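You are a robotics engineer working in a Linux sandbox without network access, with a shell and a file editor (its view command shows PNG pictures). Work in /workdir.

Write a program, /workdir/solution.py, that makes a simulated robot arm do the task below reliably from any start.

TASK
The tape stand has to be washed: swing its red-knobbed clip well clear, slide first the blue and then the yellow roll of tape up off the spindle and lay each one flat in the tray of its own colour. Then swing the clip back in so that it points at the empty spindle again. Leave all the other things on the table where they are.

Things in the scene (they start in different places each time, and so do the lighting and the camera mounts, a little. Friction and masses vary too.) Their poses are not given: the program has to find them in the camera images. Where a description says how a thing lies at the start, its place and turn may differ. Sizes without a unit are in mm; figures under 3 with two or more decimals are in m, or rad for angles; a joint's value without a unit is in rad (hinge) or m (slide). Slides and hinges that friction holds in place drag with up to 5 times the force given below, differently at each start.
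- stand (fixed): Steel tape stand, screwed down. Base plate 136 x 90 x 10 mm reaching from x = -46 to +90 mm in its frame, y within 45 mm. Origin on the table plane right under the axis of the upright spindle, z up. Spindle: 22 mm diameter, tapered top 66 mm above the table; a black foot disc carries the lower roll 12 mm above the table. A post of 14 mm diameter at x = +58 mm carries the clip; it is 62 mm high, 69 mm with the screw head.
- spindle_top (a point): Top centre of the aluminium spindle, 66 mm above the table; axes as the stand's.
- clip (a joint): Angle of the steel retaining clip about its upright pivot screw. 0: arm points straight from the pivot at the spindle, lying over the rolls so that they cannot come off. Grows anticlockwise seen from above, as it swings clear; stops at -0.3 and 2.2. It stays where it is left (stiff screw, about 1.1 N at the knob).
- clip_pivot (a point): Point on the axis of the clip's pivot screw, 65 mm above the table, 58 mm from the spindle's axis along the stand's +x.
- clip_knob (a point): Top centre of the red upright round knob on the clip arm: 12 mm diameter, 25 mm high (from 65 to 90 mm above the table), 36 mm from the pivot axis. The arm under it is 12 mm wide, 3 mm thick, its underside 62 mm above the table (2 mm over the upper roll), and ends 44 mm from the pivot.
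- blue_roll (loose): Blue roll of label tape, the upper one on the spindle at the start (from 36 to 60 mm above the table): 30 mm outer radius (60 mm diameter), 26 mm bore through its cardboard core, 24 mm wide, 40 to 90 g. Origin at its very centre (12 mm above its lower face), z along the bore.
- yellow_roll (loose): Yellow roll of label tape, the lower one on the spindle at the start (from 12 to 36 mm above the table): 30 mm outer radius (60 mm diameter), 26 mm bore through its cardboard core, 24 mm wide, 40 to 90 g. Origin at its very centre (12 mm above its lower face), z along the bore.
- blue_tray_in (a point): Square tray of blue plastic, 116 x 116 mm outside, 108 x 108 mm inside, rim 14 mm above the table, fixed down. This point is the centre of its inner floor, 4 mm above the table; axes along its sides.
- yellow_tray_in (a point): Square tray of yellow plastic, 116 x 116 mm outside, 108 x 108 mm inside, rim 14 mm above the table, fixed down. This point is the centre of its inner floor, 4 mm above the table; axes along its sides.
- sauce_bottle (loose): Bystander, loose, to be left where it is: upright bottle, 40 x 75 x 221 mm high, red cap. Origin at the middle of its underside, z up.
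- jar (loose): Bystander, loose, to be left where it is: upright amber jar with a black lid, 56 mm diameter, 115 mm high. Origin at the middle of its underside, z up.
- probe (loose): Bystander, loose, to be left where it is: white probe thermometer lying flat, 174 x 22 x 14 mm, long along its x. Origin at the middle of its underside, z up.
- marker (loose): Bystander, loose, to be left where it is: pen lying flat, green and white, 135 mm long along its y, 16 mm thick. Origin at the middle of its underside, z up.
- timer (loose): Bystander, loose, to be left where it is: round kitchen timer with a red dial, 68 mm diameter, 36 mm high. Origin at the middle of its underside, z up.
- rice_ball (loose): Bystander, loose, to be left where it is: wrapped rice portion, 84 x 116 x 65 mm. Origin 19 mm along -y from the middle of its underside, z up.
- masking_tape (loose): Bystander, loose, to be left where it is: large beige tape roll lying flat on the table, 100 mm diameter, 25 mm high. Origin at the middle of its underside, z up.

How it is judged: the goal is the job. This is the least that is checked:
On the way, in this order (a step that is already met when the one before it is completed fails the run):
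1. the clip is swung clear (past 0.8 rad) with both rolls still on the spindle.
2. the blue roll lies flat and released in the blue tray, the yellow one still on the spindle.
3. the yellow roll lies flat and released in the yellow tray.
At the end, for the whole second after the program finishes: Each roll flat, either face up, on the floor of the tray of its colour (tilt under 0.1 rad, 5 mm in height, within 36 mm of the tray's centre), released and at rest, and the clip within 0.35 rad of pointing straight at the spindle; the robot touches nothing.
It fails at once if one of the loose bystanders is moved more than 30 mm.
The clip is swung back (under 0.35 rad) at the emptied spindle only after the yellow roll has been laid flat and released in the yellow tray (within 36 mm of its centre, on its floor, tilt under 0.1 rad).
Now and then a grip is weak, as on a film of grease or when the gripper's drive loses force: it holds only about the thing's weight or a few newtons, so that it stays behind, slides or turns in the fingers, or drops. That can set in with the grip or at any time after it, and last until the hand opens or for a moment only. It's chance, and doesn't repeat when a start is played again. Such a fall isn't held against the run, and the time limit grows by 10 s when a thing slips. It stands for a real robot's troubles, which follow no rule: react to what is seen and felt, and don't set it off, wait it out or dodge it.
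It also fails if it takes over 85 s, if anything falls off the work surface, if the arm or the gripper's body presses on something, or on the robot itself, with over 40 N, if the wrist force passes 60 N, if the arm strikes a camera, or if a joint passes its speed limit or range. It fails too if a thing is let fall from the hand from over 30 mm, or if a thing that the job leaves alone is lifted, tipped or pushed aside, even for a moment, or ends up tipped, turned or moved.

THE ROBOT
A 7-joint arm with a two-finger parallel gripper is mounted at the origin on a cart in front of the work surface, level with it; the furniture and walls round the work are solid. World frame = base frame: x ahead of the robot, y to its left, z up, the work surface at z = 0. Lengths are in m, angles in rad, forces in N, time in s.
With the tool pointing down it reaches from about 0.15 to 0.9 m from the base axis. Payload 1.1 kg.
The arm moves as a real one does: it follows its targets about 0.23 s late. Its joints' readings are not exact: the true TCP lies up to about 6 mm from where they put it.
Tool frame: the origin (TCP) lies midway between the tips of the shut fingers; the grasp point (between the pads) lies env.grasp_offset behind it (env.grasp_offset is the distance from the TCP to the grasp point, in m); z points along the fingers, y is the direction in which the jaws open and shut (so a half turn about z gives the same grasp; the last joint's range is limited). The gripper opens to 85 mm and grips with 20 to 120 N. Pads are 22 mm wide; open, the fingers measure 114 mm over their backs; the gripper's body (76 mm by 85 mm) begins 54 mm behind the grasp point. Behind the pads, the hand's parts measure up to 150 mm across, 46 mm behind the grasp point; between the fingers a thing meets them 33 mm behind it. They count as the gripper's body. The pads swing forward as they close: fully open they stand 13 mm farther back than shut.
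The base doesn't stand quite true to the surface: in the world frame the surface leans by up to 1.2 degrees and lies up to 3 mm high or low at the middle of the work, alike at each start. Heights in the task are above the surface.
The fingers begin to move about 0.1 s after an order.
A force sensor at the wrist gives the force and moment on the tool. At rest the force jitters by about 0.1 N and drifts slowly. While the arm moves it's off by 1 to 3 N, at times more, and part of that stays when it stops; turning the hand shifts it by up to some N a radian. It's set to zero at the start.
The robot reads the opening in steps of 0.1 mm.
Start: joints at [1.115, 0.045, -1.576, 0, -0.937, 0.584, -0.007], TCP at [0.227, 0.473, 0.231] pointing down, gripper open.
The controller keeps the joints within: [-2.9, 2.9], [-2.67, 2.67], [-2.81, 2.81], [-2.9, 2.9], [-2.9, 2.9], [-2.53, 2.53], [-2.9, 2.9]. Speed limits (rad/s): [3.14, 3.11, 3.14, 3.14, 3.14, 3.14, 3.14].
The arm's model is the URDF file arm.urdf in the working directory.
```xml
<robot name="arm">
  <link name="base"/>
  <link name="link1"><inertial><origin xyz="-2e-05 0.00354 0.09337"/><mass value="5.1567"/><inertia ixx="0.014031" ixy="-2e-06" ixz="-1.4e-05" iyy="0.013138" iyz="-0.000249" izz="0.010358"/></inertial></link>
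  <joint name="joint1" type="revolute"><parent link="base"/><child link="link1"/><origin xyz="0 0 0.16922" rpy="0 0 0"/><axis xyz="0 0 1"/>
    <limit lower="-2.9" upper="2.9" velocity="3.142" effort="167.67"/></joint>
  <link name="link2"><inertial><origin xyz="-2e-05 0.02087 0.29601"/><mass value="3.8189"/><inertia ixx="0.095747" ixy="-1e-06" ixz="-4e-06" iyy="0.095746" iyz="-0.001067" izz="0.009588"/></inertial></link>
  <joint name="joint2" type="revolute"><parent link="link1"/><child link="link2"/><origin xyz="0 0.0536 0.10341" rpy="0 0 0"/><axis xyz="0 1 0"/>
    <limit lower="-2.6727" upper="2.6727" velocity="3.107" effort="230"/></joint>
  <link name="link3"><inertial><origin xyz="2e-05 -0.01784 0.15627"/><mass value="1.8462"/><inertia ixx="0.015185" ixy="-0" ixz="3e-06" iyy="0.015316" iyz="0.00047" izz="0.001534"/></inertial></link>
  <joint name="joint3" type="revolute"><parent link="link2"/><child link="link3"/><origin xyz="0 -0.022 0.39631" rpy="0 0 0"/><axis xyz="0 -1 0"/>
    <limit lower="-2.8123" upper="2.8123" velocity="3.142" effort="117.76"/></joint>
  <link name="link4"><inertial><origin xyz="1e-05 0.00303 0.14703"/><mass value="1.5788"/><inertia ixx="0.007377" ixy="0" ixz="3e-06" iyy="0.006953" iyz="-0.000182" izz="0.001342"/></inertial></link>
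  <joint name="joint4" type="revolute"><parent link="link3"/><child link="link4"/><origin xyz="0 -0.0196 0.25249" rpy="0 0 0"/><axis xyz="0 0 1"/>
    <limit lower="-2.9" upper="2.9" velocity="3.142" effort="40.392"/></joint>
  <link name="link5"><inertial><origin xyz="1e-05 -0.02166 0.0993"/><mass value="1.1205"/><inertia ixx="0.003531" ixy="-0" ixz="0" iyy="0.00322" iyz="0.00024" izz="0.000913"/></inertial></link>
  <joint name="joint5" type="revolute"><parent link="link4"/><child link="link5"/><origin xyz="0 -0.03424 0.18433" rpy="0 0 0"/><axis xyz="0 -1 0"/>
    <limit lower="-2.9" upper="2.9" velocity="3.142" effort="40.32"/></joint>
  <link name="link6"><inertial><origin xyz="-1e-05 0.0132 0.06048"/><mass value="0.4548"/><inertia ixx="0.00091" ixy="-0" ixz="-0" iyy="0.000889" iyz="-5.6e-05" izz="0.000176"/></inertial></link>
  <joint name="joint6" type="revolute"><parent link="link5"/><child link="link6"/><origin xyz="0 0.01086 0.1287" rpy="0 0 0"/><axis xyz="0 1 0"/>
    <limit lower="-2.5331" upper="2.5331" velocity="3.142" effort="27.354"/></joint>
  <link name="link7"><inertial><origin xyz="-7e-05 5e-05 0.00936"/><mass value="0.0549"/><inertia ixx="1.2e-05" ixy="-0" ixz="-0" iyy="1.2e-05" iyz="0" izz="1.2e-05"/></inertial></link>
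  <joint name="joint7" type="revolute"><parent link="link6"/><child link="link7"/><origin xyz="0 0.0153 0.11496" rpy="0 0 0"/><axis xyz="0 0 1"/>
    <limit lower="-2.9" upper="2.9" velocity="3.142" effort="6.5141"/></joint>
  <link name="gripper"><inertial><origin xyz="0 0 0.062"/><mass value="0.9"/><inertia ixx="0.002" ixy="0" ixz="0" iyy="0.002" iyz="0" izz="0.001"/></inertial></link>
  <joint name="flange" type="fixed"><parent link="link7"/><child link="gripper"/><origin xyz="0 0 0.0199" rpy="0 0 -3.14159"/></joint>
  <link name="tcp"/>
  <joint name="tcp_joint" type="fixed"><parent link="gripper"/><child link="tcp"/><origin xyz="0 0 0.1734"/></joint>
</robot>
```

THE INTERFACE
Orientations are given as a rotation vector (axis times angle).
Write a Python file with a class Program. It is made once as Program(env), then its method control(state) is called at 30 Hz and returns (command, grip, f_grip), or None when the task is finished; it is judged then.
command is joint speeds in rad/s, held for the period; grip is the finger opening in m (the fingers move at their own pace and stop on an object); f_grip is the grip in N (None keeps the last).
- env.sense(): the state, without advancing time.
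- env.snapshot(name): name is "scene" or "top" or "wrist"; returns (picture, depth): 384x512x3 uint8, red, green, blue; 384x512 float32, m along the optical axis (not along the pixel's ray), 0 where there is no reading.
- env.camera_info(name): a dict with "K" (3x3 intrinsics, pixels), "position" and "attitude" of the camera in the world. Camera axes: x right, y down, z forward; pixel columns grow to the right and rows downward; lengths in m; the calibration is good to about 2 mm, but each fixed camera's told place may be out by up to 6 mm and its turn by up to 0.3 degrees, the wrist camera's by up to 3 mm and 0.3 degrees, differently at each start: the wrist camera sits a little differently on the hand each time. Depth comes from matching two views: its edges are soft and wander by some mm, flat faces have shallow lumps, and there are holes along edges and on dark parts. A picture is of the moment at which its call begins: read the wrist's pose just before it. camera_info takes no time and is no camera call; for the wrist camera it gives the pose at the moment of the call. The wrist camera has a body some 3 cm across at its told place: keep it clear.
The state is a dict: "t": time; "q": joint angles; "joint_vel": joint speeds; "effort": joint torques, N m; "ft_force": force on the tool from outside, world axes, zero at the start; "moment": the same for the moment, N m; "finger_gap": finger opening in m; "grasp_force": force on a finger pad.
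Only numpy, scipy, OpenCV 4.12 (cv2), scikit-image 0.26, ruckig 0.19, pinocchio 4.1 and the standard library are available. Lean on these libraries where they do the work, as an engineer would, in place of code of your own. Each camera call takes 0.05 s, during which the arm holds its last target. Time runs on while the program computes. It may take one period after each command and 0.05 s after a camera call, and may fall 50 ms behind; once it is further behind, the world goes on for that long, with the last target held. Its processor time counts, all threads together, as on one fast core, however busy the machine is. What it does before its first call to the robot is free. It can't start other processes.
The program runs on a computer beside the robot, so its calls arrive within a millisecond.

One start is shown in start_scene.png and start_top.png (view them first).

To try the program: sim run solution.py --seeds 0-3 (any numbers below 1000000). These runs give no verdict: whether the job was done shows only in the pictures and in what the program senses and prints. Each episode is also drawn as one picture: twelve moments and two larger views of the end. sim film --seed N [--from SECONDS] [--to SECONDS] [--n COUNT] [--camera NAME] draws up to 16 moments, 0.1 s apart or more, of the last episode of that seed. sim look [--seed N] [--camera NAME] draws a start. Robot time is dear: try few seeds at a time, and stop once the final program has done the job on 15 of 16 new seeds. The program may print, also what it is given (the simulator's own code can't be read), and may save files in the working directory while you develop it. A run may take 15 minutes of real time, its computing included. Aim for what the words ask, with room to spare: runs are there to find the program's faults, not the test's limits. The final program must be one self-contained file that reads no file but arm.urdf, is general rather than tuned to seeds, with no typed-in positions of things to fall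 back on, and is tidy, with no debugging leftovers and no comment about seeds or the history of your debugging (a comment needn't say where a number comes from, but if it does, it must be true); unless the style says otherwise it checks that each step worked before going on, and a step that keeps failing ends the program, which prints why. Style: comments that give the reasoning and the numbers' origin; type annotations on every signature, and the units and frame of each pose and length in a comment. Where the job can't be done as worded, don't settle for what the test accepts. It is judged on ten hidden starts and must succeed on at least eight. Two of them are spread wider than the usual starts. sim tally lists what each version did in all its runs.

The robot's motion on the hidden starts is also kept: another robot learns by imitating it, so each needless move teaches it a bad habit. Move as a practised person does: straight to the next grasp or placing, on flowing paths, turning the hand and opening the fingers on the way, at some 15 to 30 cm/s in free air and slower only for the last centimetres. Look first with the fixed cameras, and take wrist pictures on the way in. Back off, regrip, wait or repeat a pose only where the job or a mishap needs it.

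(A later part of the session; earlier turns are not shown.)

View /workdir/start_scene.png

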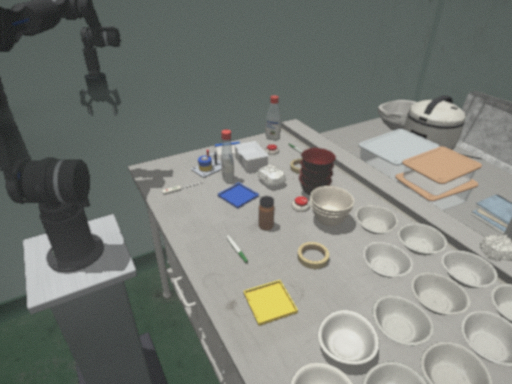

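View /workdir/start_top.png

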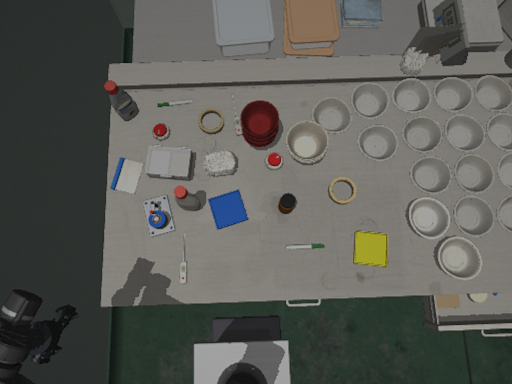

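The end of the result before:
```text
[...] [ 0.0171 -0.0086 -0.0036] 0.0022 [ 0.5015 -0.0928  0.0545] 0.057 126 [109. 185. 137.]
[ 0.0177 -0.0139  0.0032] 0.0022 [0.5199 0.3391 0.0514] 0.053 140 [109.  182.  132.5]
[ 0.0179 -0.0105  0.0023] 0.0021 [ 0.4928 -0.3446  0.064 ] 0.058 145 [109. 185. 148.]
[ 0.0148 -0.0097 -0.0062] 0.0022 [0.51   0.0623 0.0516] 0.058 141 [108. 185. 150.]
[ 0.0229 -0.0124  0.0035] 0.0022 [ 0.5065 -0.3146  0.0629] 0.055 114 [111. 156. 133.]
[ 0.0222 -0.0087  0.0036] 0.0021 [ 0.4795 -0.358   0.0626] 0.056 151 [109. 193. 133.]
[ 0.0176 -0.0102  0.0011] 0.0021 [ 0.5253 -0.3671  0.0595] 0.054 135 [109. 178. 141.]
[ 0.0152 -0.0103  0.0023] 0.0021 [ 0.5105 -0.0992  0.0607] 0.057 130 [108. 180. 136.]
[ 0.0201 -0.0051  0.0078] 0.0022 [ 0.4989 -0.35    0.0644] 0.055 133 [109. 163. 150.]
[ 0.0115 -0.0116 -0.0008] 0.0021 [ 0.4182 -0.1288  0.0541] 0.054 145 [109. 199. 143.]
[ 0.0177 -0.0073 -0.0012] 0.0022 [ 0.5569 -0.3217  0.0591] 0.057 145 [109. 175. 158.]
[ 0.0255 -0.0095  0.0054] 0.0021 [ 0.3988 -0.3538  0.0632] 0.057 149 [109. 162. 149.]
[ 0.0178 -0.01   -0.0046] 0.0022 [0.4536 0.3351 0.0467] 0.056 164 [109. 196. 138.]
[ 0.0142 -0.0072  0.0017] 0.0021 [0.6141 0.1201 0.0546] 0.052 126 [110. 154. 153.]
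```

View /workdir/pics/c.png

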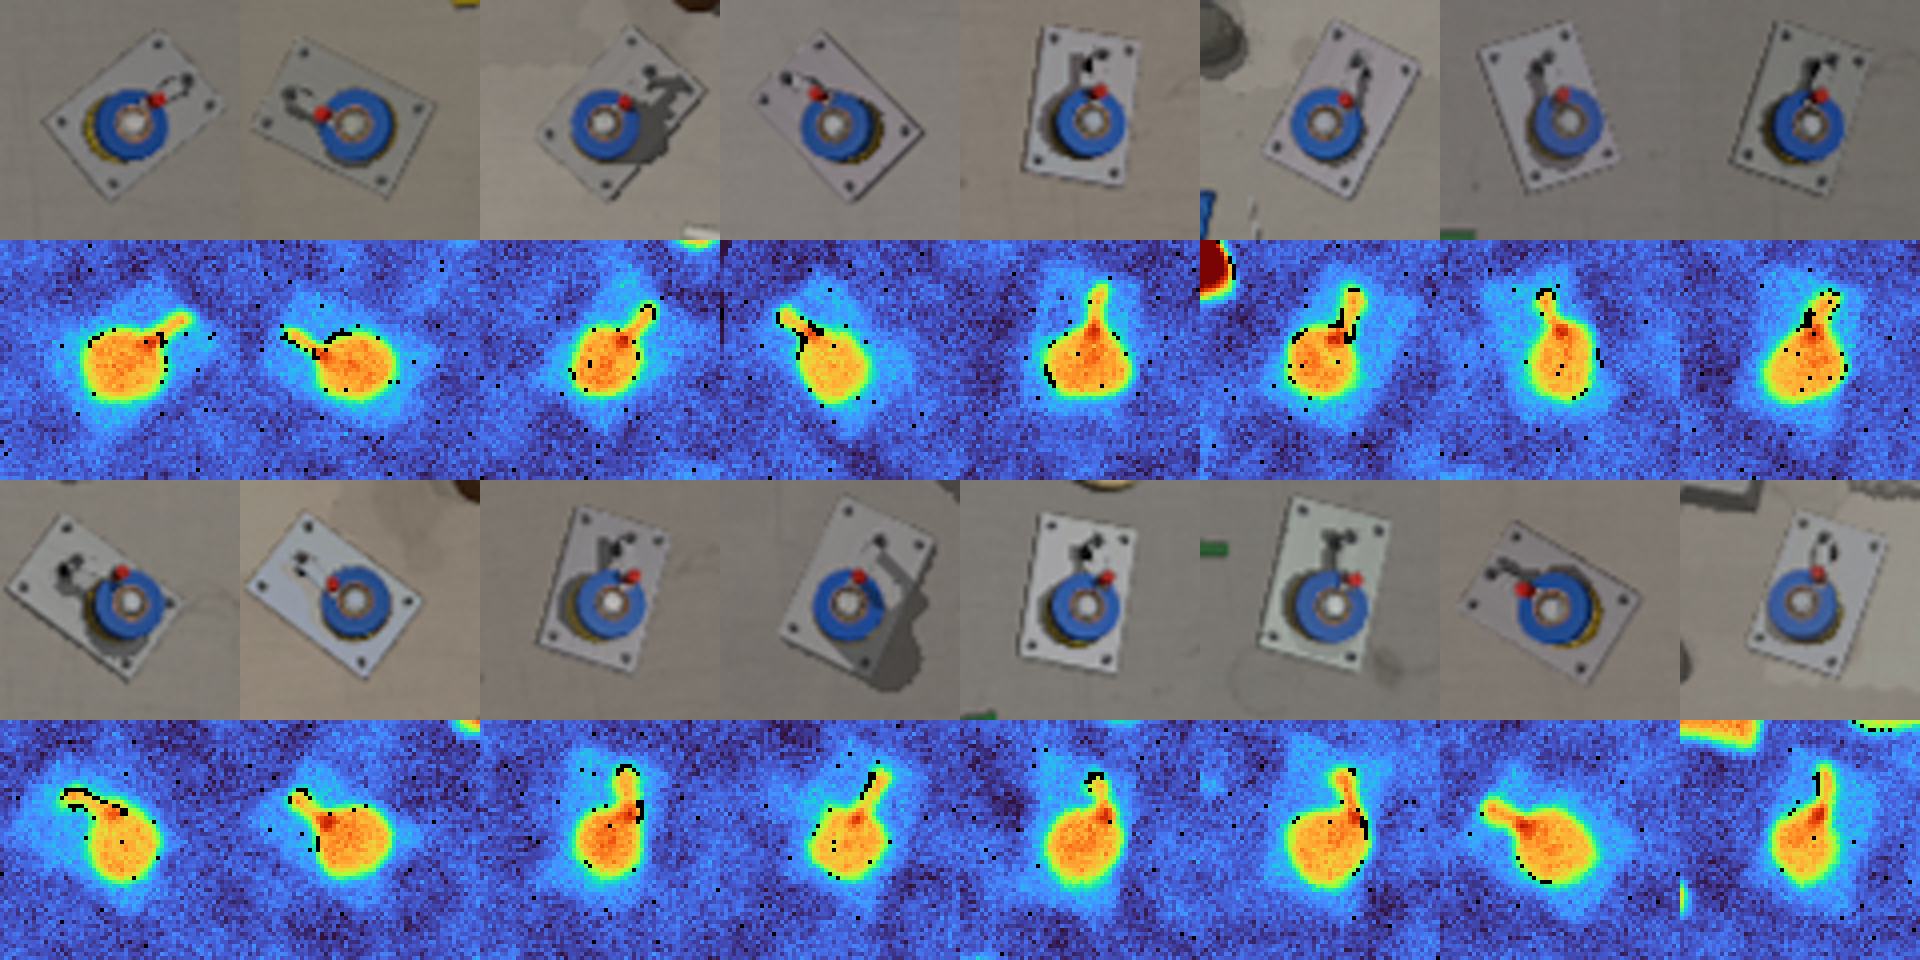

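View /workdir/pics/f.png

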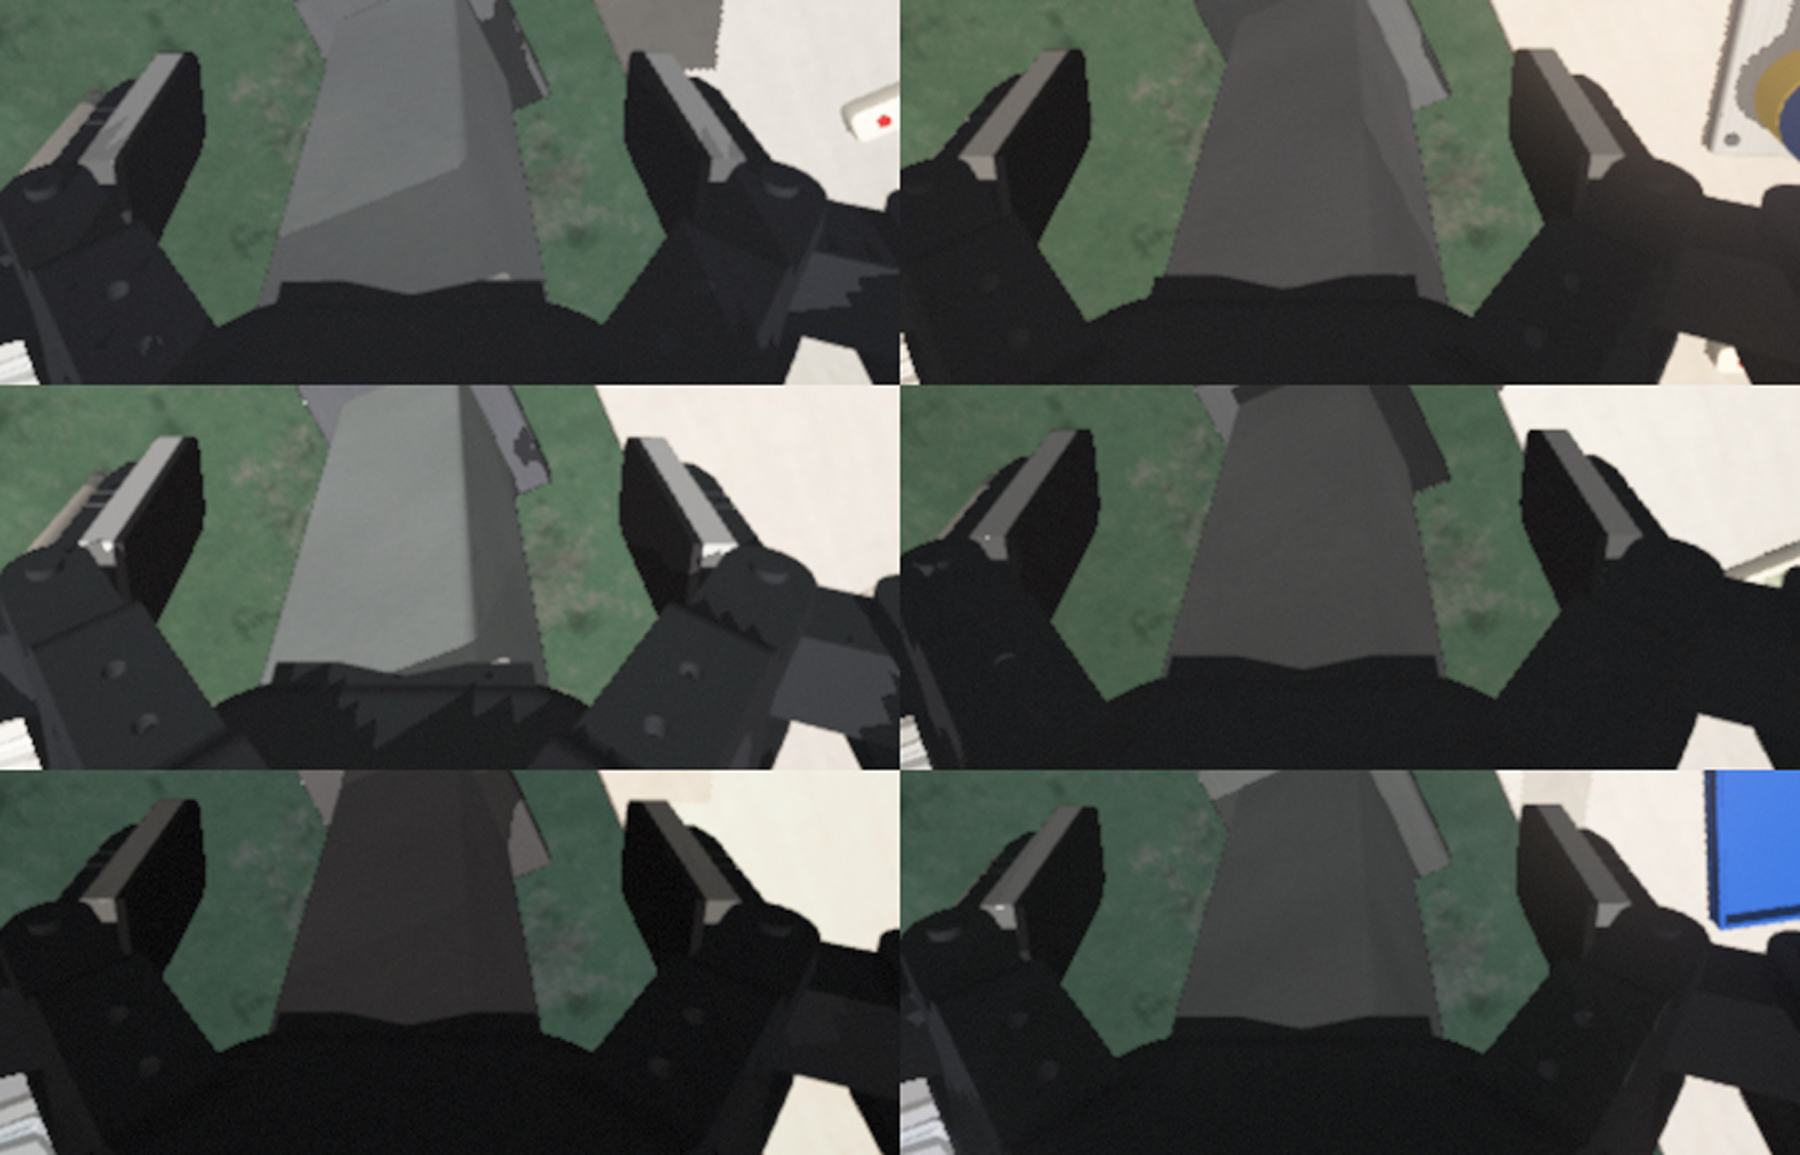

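```bash
cd /workdir; mkdir -p data2; cat > dev/probe.py <<'E'
import numpy as np, pickle, time, cv2, pinocchio as pin
from scipy.spatial.transform import Rotation as Rot
def cloud(ci,z):
    K=ci['K'];v,u=np.mgrid[:384,:512]
    r=np.dstack([(u-K[0,2])/K[0,0],(v-K[1,2])/K[1,1],np.ones_like(z)])
    return (r*z[...,None])@Rot.from_rotvec(ci['attitude']).as_matrix().T+ci['position']
class Program:
    def __init__(s, env):
        s.env=env; s.m=pin.buildModelFromUrdf('/workdir/arm.urdf'); s.d=s.m.createData(); s.f=s.m.getFrameId('tcp'); s.g=s.run(); s.log=[]; s.pics=[]; s.grip=.085
    def control(s,st):
        s.st=st
        try: v=next(s.g)
        except StopIteration:
            pickle.dump((s.log,s.pics),open(f'/workdir/data2/p{time.time_ns()}.pkl','wb')); return None
        s.log.append((st,s.q.copy(),s.grip)); return v,s.grip,30
    def fk(s,q):
        pin.framesForwardKinematics(s.m,s.d,q); return s.d.oMf[s.f].copy()
    def go(s,p,yaw,T):
        A=s.fk(s.q); y0=np.arctan2(A.rotation[1,0],A.rotation[0,0]); n=int(T*30)
        for i in range(1,n+1):
            u=i/n; u=u*u*(3-2*u); P=A.translation+(p-A.translation)*u
            R=Rot.from_euler('xz',[np.pi,y0+(yaw-y0)*u]).as_matrix(); q=s.q.copy()
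            for k in range(3):
                X=s.fk(q); J=pin.computeFrameJacobian(s.m,s.d,q,s.f,pin.LOCAL_WORLD_ALIGNED)
                e=np.r_[P-X.translation,pin.log3(R@X.rotation.T)]; q=q+np.linalg.pinv(J)@e
            v=(q-s.q)*30; s.q=q; yield v
    def wait(s,T):
        for i in range(int(T*30)): yield np.zeros(7)
    def snap(s,n):
        st=s.env.sense(); s.pics.append((n,st,s.env.camera_info(n))+tuple(s.env.snapshot(n))); return s.pics[-1][2:]
    def run(s):
        s.q=s.st['q'].copy()
        ci,im,z=s.snap('top'); s.snap('wrist'); P=cloud(ci,z); H=P[...,2]-(P[...,0]-.5)*.017+P[...,1]*.009
        hsv=cv2.cvtColor(im,cv2.COLOR_RGB2HSV)
        b=(hsv[...,0]>100)&(hsv[...,0]<125)&(hsv[...,1]>110)&(H>.03)&(H<.08)&(z>0)&(P[...,0]<.7)&(P[...,0]>.25)
        c=np.median(P[b],0); r=np.linalg.norm(P[...,:2]-c[:2],axis=2); k=(r>.045)&(r<.07)&(H>.04)&(H<.1)
        d=np.median(P[k][:,:2],0)-c[:2]; yaw=np.arctan2(d[1],d[0]); d/=np.linalg.norm(d); K=c[:2]+.022*d
        s.grip=.04
        yield from s.go(np.r_[K,.25],yaw,3)
        s.snap('wrist')
        yield from s.go(np.r_[K,.17],yaw,.7); yield from s.wait(.2); s.snap('wrist')
        yield from s.go(np.r_[K,.12],yaw,.5); yield from s.wait(.6); s.snap('wrist')
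        s.grip=.018; yield from s.wait(.5); s.snap('wrist')
        s.grip=.085
        yield from s.go(np.r_[K,.14],yaw+1.4,1); yield from s.wait(.8); s.snap('wrist')
E
sim run dev/probe.py --seeds 0-3; ls pics; cat > dev/v3.py <<'E'
import pickle,glob,numpy as np,cv2
np.set_printoptions(precision=4,suppress=True,linewidth=160)
D=[pickle.load(open(f,'rb')) for f in sorted(glob.glob('data2/*'))]
cv2.imwrite('pics/w.png',np.vstack([np.hstack([p[3][...,::-1] for p in d[1][2:4]+d[1][4:5]+d[1][6:]]) for d in D]))
log=D[0][0]
t=np.array([l[0]['t'] for l in log]);q=np.array([l[0]['q'] for l in log]);qc=np.array([l[1] for l in log])
print(np.diff(t).round(3)[np.diff(t)>.035], q[-1]-qc[-1])
for i in range(len(t)-58,len(t)): print(round(t[i],3),qc[i,6].round(4),q[i,6].round(4),qc[i,2].round(4),q[i,2].round(4),log[i][2],round(log[i][0]['finger_gap'],4),log[i][0]['ft_force'])
E
python dev/v3.py
```

View /workdir/pics/w.png

```text
seed 0: ran (8.95 s)
  peaks (forces smoothed over 0.04 s; joint_speed as a share of its limit): {'wrist_N': 0.79, 'joint_speed': 0.59}
seed 1: ran (8.95 s)
  peaks (forces smoothed over 0.04 s; joint_speed as a share of its limit): {'wrist_N': 0.76, 'joint_speed': 0.59}
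seed 2: ran (8.95 s)
  peaks (forces smoothed over 0.04 s; joint_speed as a share of its limit): {'wrist_N': 0.79, 'joint_speed': 0.59}
seed 3: ran (8.95 s)
  peaks (forces smoothed over 0.04 s; joint_speed as a share of its limit): {'wrist_N': 0.79, 'joint_speed': 0.59}
seed 0 drawn, picture: /workdir/pics/film_20_0.png
seed 1 drawn, picture: /workdir/pics/film_20_1.png
seed 2 drawn, picture: /workdir/pics/film_20_2.png
seed 3 drawn, picture: /workdir/pics/film_20_3.png
4 run
c.png
d.png
f.png
film_20_0.png
film_20_1.png
film_20_2.png
film_20_3.png
tops0.png
tops1.png
[0.133 0.083 0.083 0.083 0.083] [ 0.     -0.0002  0.0003  0.0001  0.0005 -0.0005  0.0005]
5.617 0.1306 0.1306 -1.4029 -1.402 0.018 0.018 [ 0.5533 -2.2558  0.0886]
5.65 0.1306 0.1306 -1.4029 -1.4021 0.018 0.018 [ 0.4761 -2.2248  0.0309]
5.683 0.1306 0.1306 -1.4029 -1.4021 0.018 0.018 [ 0.7883 -2.3415  0.0438]
5.717 0.1306 0.1306 -1.4029 -1.4021 0.018 0.018 [ 0.6522 -2.1547 -0.3418]
5.75 0.126 0.1306 -1.4028 -1.4021 0.085 0.018 [ 0.6997 -2.3881 -0.2891]
5.833 0.1127 0.1306 -1.4026 -1.4021 0.085 0.018 [ 0.6535 -2.315  -0.2422]
5.867 0.0914 0.1306 -1.4023 -1.4021 0.085 0.018 [ 0.6455 -2.2847 -0.0109]
5.9 0.0626 0.1306 -1.4019 -1.4021 0.085 0.018 [ 0.6493 -2.3032 -0.0721]
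5.933 0.0269 0.1287 -1.4014 -1.4021 0.085 0.0216 [ 1.0746 -2.012   0.0206]
5.967 -0.015 0.1233 -1.4008 -1.4021 0.085 0.0264 [ 1.1991 -2.5093  0.6308]
6.0 -0.0625 0.1144 -1.4001 -1.4021 0.085 0.0312 [ 1.4796 -1.7176  0.4713]
6.033 -0.115 0.1014 -1.3993 -1.4021 0.085 0.0362 [ 0.9657 -1.9772  0.0796]
6.067 -0.1718 0.0837 -1.3985 -1.4021 0.085 0.0412 [ 0.8531 -1.4302  0.3984]
6.1 -0.2324 0.0608 -1.3976 -1.4021 0.085 0.0463 [ 1.1596 -1.3216  0.2446]
6.133 -0.2961 0.0328 -1.3967 -1.4021 0.085 0.0511 [ 0.1746 -2.375  -0.0505]
6.167 -0.3622 -0.0003 -1.3957 -1.4021 0.085 0.0561 [ 0.3379 -2.3891  0.7248]
6.2 -0.4302 -0.0385 -1.3947 -1.4021 0.085 0.061 [ 0.8843 -2.2222  0.4786]
6.233 -0.4995 -0.0814 -1.3937 -1.4021 0.085 0.0658 [-0.1026 -2.6505  0.1396]
6.267 -0.5694 -0.1287 -1.3927 -1.4021 0.085 0.0705 [-0.3938 -2.6252 -0.157 ]
6.3 -0.6393 -0.18 -1.3916 -1.4021 0.085 0.075 [-0.0835 -3.1168  0.1419]
6.333 -0.7086 -0.2349 -1.3906 -1.4021 0.085 0.0794 [ 0.0005 -2.5726  1.0653]
6.367 -0.7766 -0.2928 -1.3895 -1.402 0.085 0.0837 [ 0.4969 -2.3304 -0.3474]
6.4 -0.8428 -0.3532 -1.3885 -1.4015 0.085 0.0848 [ 0.653  -1.5576 -1.1735]
6.433 -0.9065 -0.4156 -1.3876 -1.4008 0.085 0.085 [ 0.0998 -1.5831 -0.9171]
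6.467 -0.967 -0.4793 -1.3866 -1.4 0.085 0.085 [-0.187  -2.0765 -0.2814]
6.5 -1.0238 -0.5439 -1.3858 -1.399 0.085 0.085 [-0.8034 -1.7931 -0.9425]
6.533 -1.0763 -0.6088 -1.385 -1.398 0.085 0.085 [-0.5869 -2.5352 -0.0317]
6.567 -1.1238 -0.6732 -1.3842 -1.397 0.085 0.085 [-0.4838 -2.5481 -0.6796]
6.6 -1.1657 -0.7367 -1.3836 -1.396 0.085 0.085 [ 0.3528 -1.916  -0.5661]
6.633 -1.2014 -0.7987 -1.383 -1.395 0.085 0.085 [ 0.6844 -0.9387 -0.3221]
6.667 -1.2302 -0.8584 -1.3826 -1.394 0.085 0.085 [ 2.5485 -1.0411 -0.3727]
6.7 -1.2516 -0.9153 -1.3822 -1.3931 0.085 0.085 [ 3.0134 -0.8955  0.7969]
6.733 -1.2649 -0.9689 -1.382 -1.3923 0.085 0.085 [ 0.4837 -1.3984  0.1848]
6.767 -1.2694 -1.0184 -1.382 -1.3915 0.085 0.085 [ 0.6832 -1.1718 -0.7778]
6.8 -1.2694 -1.0632 -1.382 -1.3908 0.085 0.085 [ 0.2421 -0.9666 -0.5655]
6.833 -1.2694 -1.1027 -1.382 -1.3902 0.085 0.085 [ 1.3029 -1.0687  0.2293]
6.867 -1.2694 -1.1365 -1.382 -1.3896 0.085 0.085 [ 0.8186 -0.1184  1.0141]
6.9 -1.2694 -1.1646 -1.382 -1.3892 0.085 0.085 [ 0.1376 -0.5389  1.6395]
6.933 -1.2694 -1.1873 -1.382 -1.3888 0.085 0.085 [ 0.6712 -0.1716  0.5978]
6.967 -1.2694 -1.2055 -1.382 -1.3885 0.085 0.085 [ 0.3982 -0.5842 -0.0485]
7.0 -1.2694 -1.2199 -1.382 -1.3883 0.085 0.085 [ 0.4783 -0.1194 -0.143 ]
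7.033 -1.2694 -1.2311 -1.382 -1.3882 0.085 0.085 [ 1.0378 -1.1695 -0.3557]
7.067 -1.2694 -1.24 -1.382 -1.388 0.085 0.085 [ 0.3578 -0.4927 -0.2655]
7.1 -1.2694 -1.247 -1.382 -1.3876 0.085 0.085 [ 0.6032  0.1766 -0.0166]
7.133 -1.2694 -1.2523 -1.382 -1.3871 0.085 0.085 [0.0313 0.1445 0.268 ]
7.167 -1.2694 -1.2564 -1.382 -1.3863 0.085 0.085 [0.6602 0.5138 0.757 ]
7.2 -1.2694 -1.2595 -1.382 -1.3855 0.085 0.085 [ 0.4955  0.1083 -0.2179]
7.233 -1.2694 -1.2619 -1.382 -1.3847 0.085 0.085 [ 0.8099  0.5855 -0.4714]
7.267 -1.2694 -1.2637 -1.382 -1.384 0.085 0.085 [ 0.3546  0.2275 -0.4724]
7.3 -1.2694 -1.2651 -1.382 -1.3834 0.085 0.085 [ 0.7861 -0.4695 -0.458 ]
7.333 -1.2694 -1.2661 -1.382 -1.3829 0.085 0.085 [ 0.8084 -0.6089 -0.4662]
7.367 -1.2694 -1.2669 -1.382 -1.3826 0.085 0.085 [ 0.7649 -0.2577 -0.2875]
7.4 -1.2694 -1.2675 -1.382 -1.3823 0.085 0.085 [ 0.6774 -0.4031  0.153 ]
7.433 -1.2694 -1.268 -1.382 -1.3821 0.085 0.085 [ 0.6914 -0.3435 -0.3002]
7.467 -1.2694 -1.2683 -1.382 -1.3819 0.085 0.085 [ 0.7134 -0.5499 -0.4469]
7.5 -1.2694 -1.2686 -1.382 -1.3818 0.085 0.085 [ 0.8857 -0.5806 -0.2832]
7.533 -1.2694 -1.2688 -1.382 -1.3817 0.085 0.085 [ 0.9591 -0.2496 -0.4142]
7.567 -1.2694 -1.2689 -1.382 -1.3816 0.085 0.085 [ 0.9904 -0.3064 -0.3558]
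```

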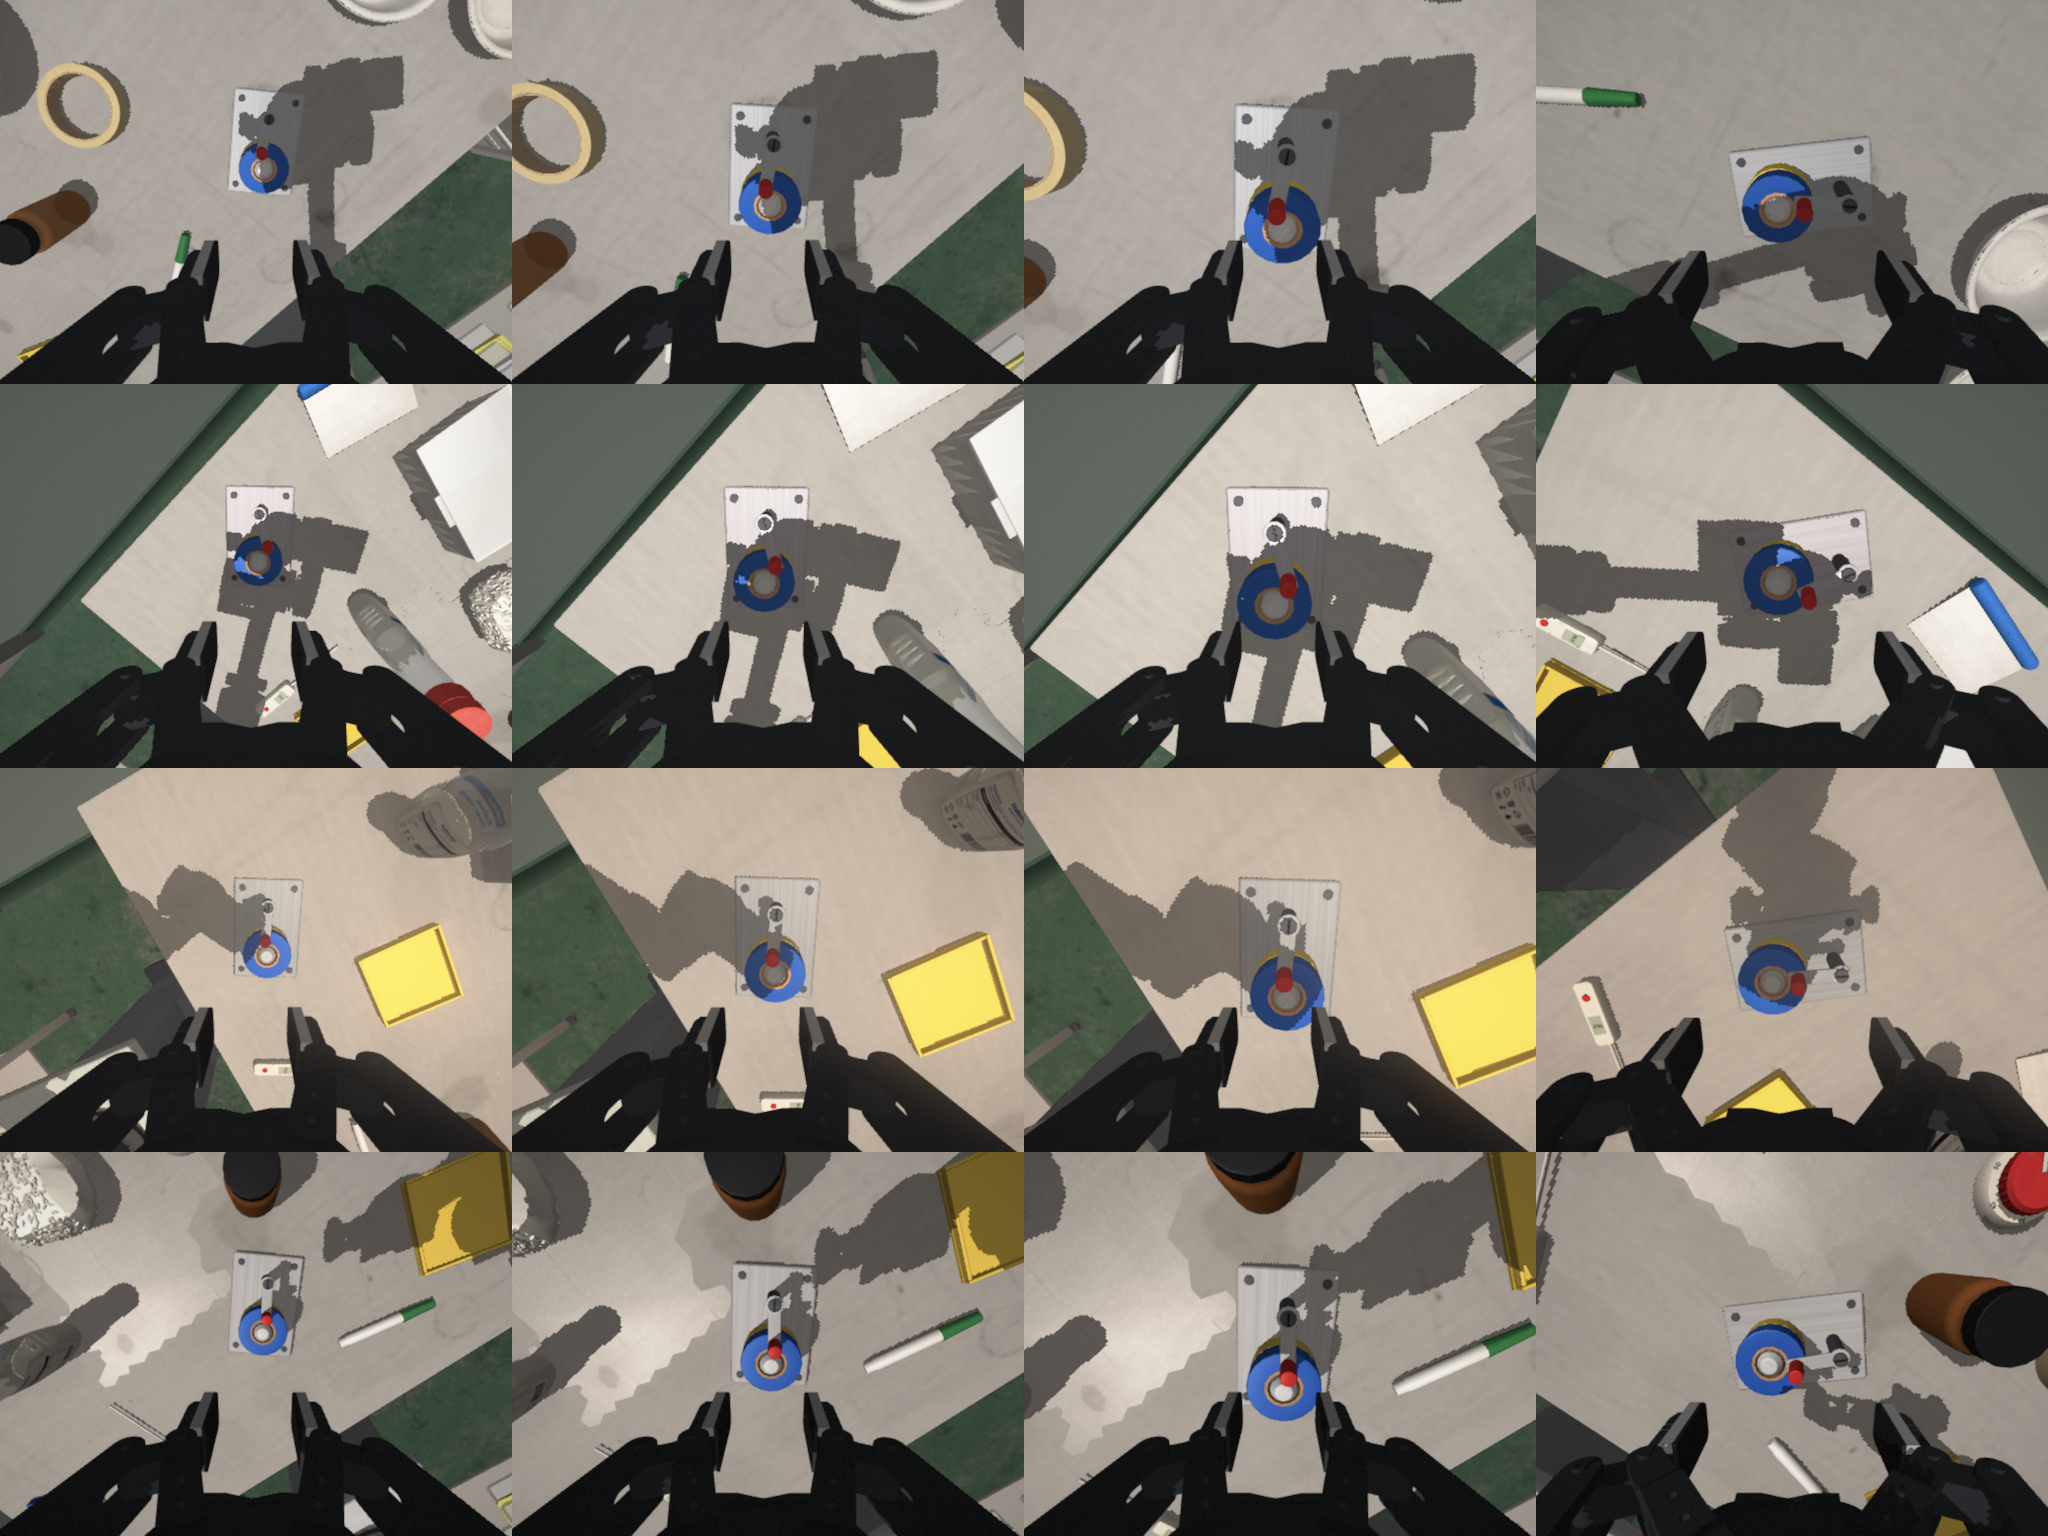

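```bash
cd /workdir; cat > dev/v4.py <<'E'
import pickle,glob,numpy as np,cv2,sys
sys.path.insert(0,'dev')
from probe import cloud
np.set_printoptions(precision=4,suppress=True,linewidth=160)
D=[pickle.load(open(f,'rb')) for f in sorted(glob.glob('data2/*'))]
R=[];Hs=[]
for d in D:
  for j in (2,3,4,6):
    n,st,ci,im,z=d[1][j];P=cloud(ci,z)
    ok=(z>0)&(abs(P[...,2])<.02)&(np.linalg.norm(P[...,:2]-P[190,256,:2],axis=2)<.15)
    p=P[ok];c0=p[:,:2].mean(0);A=np.c_[p[:,:2]-c0,np.ones(len(p))];k=np.ones(len(p),bool)
    for t in (.006,.004,.003,.002,.002):
        c=np.linalg.lstsq(A[k],p[k,2],rcond=None)[0];k=abs(A@c-p[:,2])<t
    H=P[...,2]-((P[...,:2]-c0)@c[:2]+c[2])
    hsv=cv2.cvtColor(im,cv2.COLOR_RGB2HSV)
    b=(hsv[...,0]>100)&(hsv[...,0]<125)&(hsv[...,1]>110)&(H>.03)&(z>0)&(H<.08)
    print(j,c,c[2]+(np.median(P[b],0)[:2]-c0)@c[:2],np.std((A@c-p[:,2])[k]).round(4),np.median(H[b]).round(4),np.median(P[b],0))
    if j==3:
        R.append(cv2.resize(im[90:250,200:320,::-1],None,fx=4,fy=4,interpolation=cv2.INTER_CUBIC))
        h=cv2.applyColorMap((np.clip((H+.005)/.1,0,1)*255).astype(np.uint8),cv2.COLORMAP_TURBO);h[z==0]=0
        Hs.append(cv2.resize(h[90:250,200:320],None,fx=4,fy=4,interpolation=0))
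cv2.imwrite('pics/w.png',np.vstack([np.hstack(R),np.hstack(Hs)]))
E
python dev/v4.py
```

View /workdir/pics/w.png

```text
2 [ 0.0201 -0.0089  0.0006] 0.000646661415538642 0.0008 0.06 [ 0.4753 -0.4176  0.0607]
3 [ 0.0202 -0.0086  0.0014] 0.0004591278612064689 0.0007 0.06 [ 0.4757 -0.4197  0.0604]
4 [ 0.0203 -0.0088  0.0016] 0.0003810864929241378 0.0007 0.0601 [ 0.4765 -0.4202  0.0603]
6 [ 0.0142 -0.0083  0.001 ] 0.00042092992414323536 0.0007 0.06 [ 0.4778 -0.4139  0.0604]
2 [ 0.015  -0.0082 -0.0059] -0.005887618505642246 0.0008 0.0598 [0.5267 0.3493 0.0539]
3 [ 0.0153 -0.0082 -0.0057] -0.006052934822402944 0.0007 0.0599 [0.5264 0.3503 0.0538]
4 [ 0.0153 -0.0081 -0.0056] -0.006173963199942839 0.0007 0.0599 [0.5273 0.3513 0.0537]
6 [ 0.0159 -0.0117 -0.0065] -0.006269124007529646 0.0007 0.0598 [0.5215 0.3549 0.0536]
2 [ 0.0161 -0.0092 -0.0044] -0.004216336014329352 0.0008 0.0596 [0.4206 0.218  0.0554]
3 [ 0.016  -0.0095 -0.0049] -0.004753247270727521 0.0007 0.0596 [0.4197 0.2191 0.0548]
4 [ 0.0159 -0.0096 -0.0052] -0.005132297611595304 0.0007 0.0596 [0.4183 0.2217 0.0545]
6 [ 0.0173 -0.0112 -0.0057] -0.005069046255435914 0.0007 0.0595 [0.4144 0.2167 0.0545]
2 [ 0.0175 -0.0129 -0.0039] -0.003975243652456217 0.0008 0.0599 [ 0.5009 -0.096   0.0559]
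3 [ 0.0176 -0.0127 -0.0029] -0.0038982336137594314 0.0007 0.0601 [ 0.5015 -0.0968  0.0561]
4 [ 0.0174 -0.0123 -0.0025] -0.0037775417644727227 0.0007 0.06 [ 0.5025 -0.0966  0.0562]
6 [ 0.0204 -0.0117 -0.0032] -0.00396173821721598 0.0007 0.0601 [ 0.5047 -0.0915  0.0561]
```

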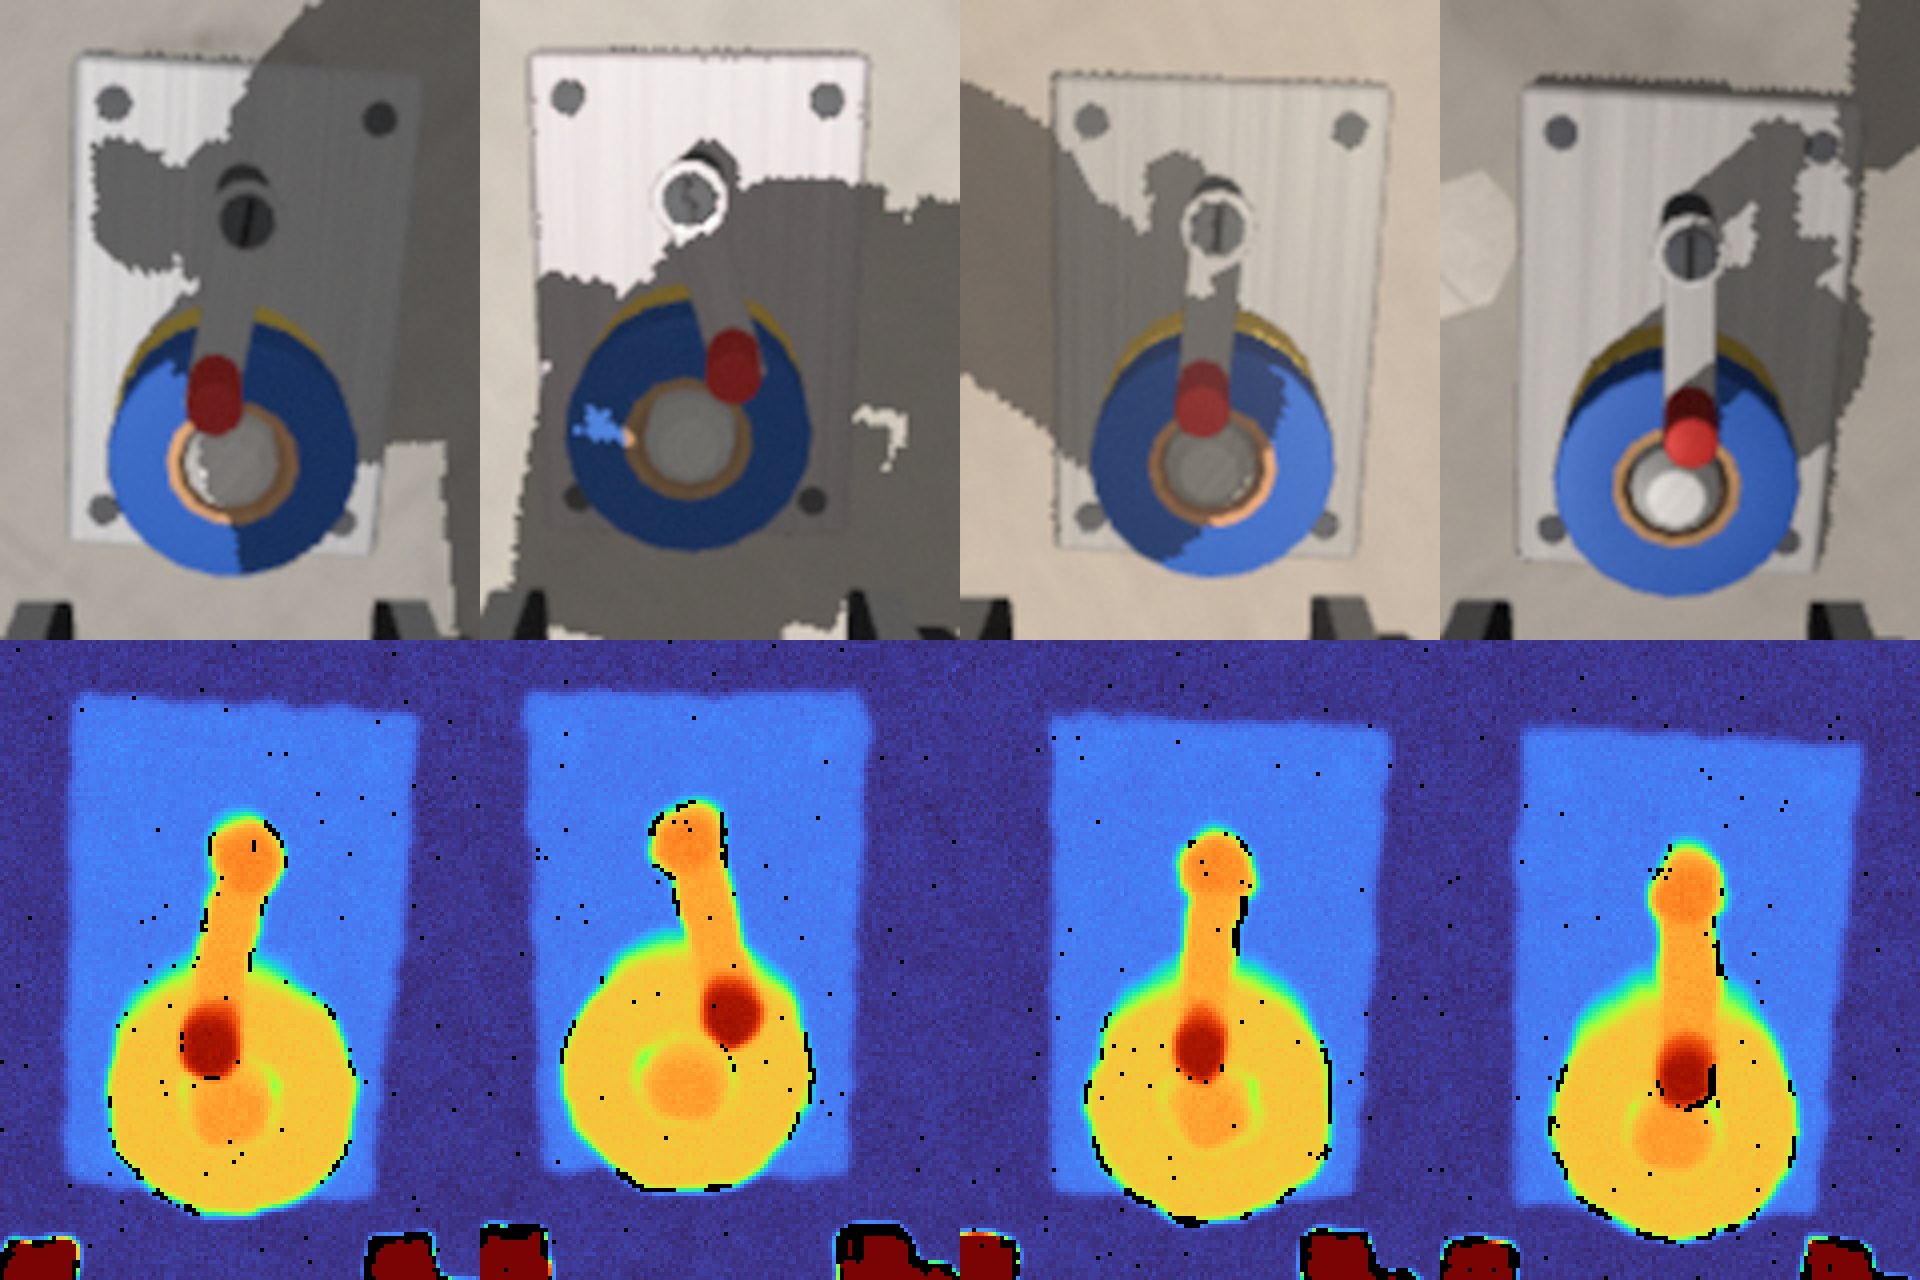

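```bash
cd /workdir; cat > dev/v5.py <<'E'
import pickle,glob,numpy as np,cv2,sys,pinocchio as pin
sys.path.insert(0,'dev')
from probe import cloud,Rot
np.set_printoptions(precision=2,suppress=True,linewidth=160)
m=pin.buildModelFromUrdf('arm.urdf');dd=m.createData();fid=m.getFrameId('tcp')
def tool(st):
    pin.framesForwardKinematics(m,dd,st['q']);return dd.oMf[fid].copy()
def fing(st,ci,z):
    T=tool(st);P=((cloud(ci,z)-T.translation)@T.rotation)[(z>0)&(z<.17)]*1000
    out=[]
    for s in (1,-1):
        p=P[(P[:,1]*s>0)&(P[:,2]>-42)&(P[:,2]<-20)&(abs(P[:,1])<60)&(abs(P[:,0])<20)]
        inner=p[abs(p[:,0])<6]; inner=inner[abs(inner[:,1])<np.percentile(abs(inner[:,1]),30)+3]
        y=np.median(inner[:,1]); side=p[(abs(p[:,1])>abs(y)+2)&(abs(p[:,1])<abs(y)+6)]
        out.append((y,np.median(side[:,0]),len(inner),len(side)))
    o=np.array(out);return np.r_[o[:,1].mean(),o[:,0].mean(),o[0,0]-o[1,0],o[:,1],o[:,2],o[:,3]],P
def core(ci,im,z):
    P=cloud(ci,z);hsv=cv2.cvtColor(im,cv2.COLOR_RGB2HSV)
    b=(hsv[...,0]>100)&(hsv[...,0]<125)&(hsv[...,1]>110)&(P[...,2]>.04)&(z>0)&(P[...,2]<.08)
    c=np.median(P[b],0); r=(hsv[...,1]>140)&((hsv[...,0]<6)|(hsv[...,0]>172))&(np.linalg.norm(P-c,axis=2)<.06)&(hsv[...,2]>30)
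    r=cv2.morphologyEx(r.astype(np.uint8),cv2.MORPH_CLOSE,np.ones((3,3)))>0
    d=cloud(ci,np.ones_like(z))[r].mean(0)-ci['position']
    return ci['position']+d*(c[2]+.0175-ci['position'][2])/d[2]
for f in sorted(glob.glob('data2/*')):
    pics=pickle.load(open(f,'rb'))[1]
    for j in (1,6): print(fing(pics[j][1],pics[j][2],pics[j][4])[0])
    k=[core(*pics[j][2:]) for j in (2,3,4,5,6)];print((np.array(k)-k[3]).ravel()*1000)
    A=(tool(pics[5][1]).rotation-tool(pics[6][1]).rotation)[:2,:2]
    print('rot-derived',np.linalg.solve(A,(k[3]-k[4])[:2])*1000)
R=[]
for f in sorted(glob.glob('data/*')):
    d=pickle.load(open(f,'rb'));r,P=fing(d['st'],d['wrist'][0],d['wrist'][2]);R.append(r)
print(np.array(R),np.mean(R,0))
im=np.zeros((500,1400,3),np.uint8)
for p in P: 
    cv2.circle(im,(int(450+p[1]*5),int(450+p[2]*5)),0,(255,255,255)); cv2.circle(im,(int(1100+p[0]*5),int(450+p[2]*5)),0,(255,255,255))
cv2.imwrite('pics/w.png',im)
E
python dev/v5.py
```

View /workdir/pics/w.png

```text
[  8.91   1.41  85.35   8.96   8.86 400.   363.   220.   242.  ]
[  9.09   1.45  85.21   9.08   9.09 367.   426.   222.   227.  ]
[ 1.07 -1.04  0.24  0.57 -0.41 -0.01 -0.02  0.02 -0.09  0.    0.    0.    1.19 -3.58  0.01]
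rot-derived [-2.6   1.35]
[ 10.72   0.58  85.19  10.63  10.82 308.   378.   215.   225.  ]
[ 10.74   0.66  84.87  10.62  10.85 341.   354.   218.   231.  ]
[ 0.85  0.75  0.16  0.39  0.39  0.03 -0.05 -0.09 -0.12  0.    0.    0.    0.99  0.79 -0.13]
rot-derived [-0.72  0.67]
[  9.78  -1.55  85.01   9.9    9.66 423.   455.   217.   232.  ]
[  9.76  -1.61  84.56   9.86   9.66 389.   399.   238.   226.  ]
[ 0.04 -0.37  0.81  0.2   0.22  0.25 -0.02  0.03 -0.06  0.    0.    0.    2.75 -1.31 -0.04]
rot-derived [-1.82 -1.52]
[  8.13   0.59  85.75   8.11   8.15 388.   380.   234.   204.  ]
[  8.11   0.69  85.2    8.14   8.07 337.   435.   241.   215.  ]
[ 1.38 -1.31 -0.44  1.28 -0.35 -0.25 -0.08  0.05 -0.16  0.    0.    0.    1.77 -4.62 -0.3 ]
rot-derived [-3.58  1.39]
[[  9.03   1.48  85.53   9.01   9.06 374.   427.   212.   229.  ]
 [  9.79  -1.64  85.     9.94   9.64 396.   421.   249.   228.  ]
 [  8.16   0.67  85.72   8.01   8.31 395.   384.   231.   206.  ]
 [ 10.77   0.63  85.27  10.7   10.84 312.   434.   218.   221.  ]
 [ 12.41   1.08  85.69  12.18  12.63 347.   363.   240.   243.  ]
 [ 11.09   0.4   85.51  11.17  11.01 351.   394.   240.   212.  ]
 [ 10.45   1.34  85.51  10.5   10.39 365.   423.   220.   214.  ]
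 [ 10.42  -0.54  85.44  10.59  10.25 390.   418.   239.   218.  ]
 [ 10.91   1.57  85.02  10.86  10.95 412.   417.   231.   235.  ]
 [ 10.15  -0.82  85.51  10.08  10.23 337.   324.   209.   202.  ]
 [  8.56  -1.46  85.68   8.67   8.45 383.   397.   232.   225.  ]
 [  8.13   1.12  85.58   8.03   8.22 387.   376.   232.   209.  ]
 [ 11.65   0.3   85.3   11.58  11.73 401.   232.   223.   216.  ]
 [ 10.52   1.97  85.4   10.38  10.66 446.   411.   234.   225.  ]
 [  9.23   1.16  85.6    9.12   9.34 465.   394.   229.   232.  ]
 [ 11.26  -2.29  84.99  11.17  11.36 322.   370.   213.   226.  ]] [ 10.16   0.31  85.42  10.12  10.19 380.19 386.56 228.25 221.31]
```

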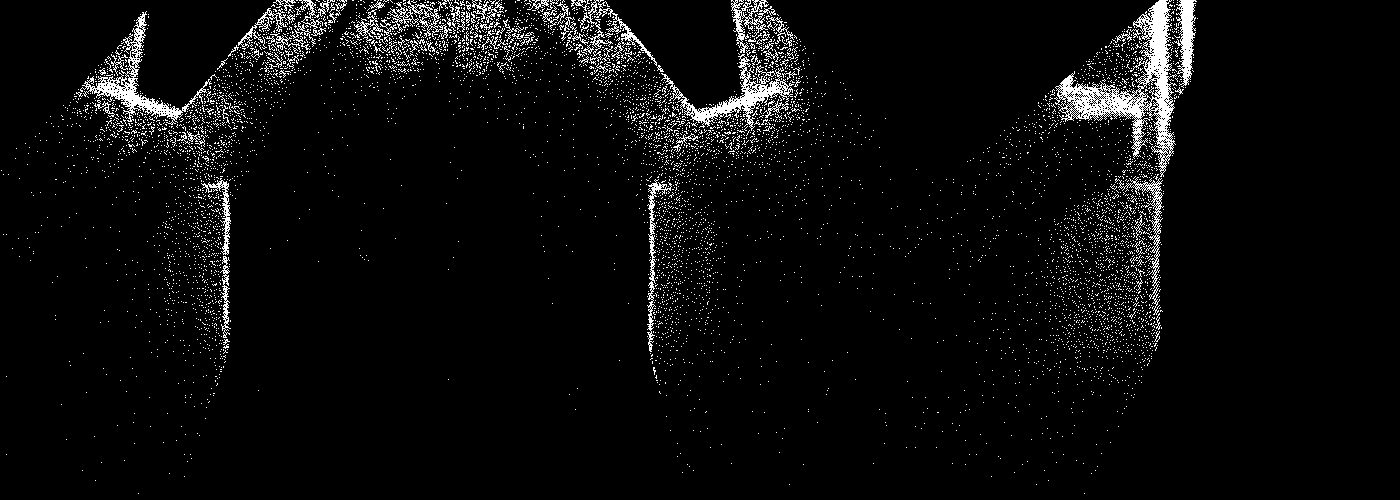

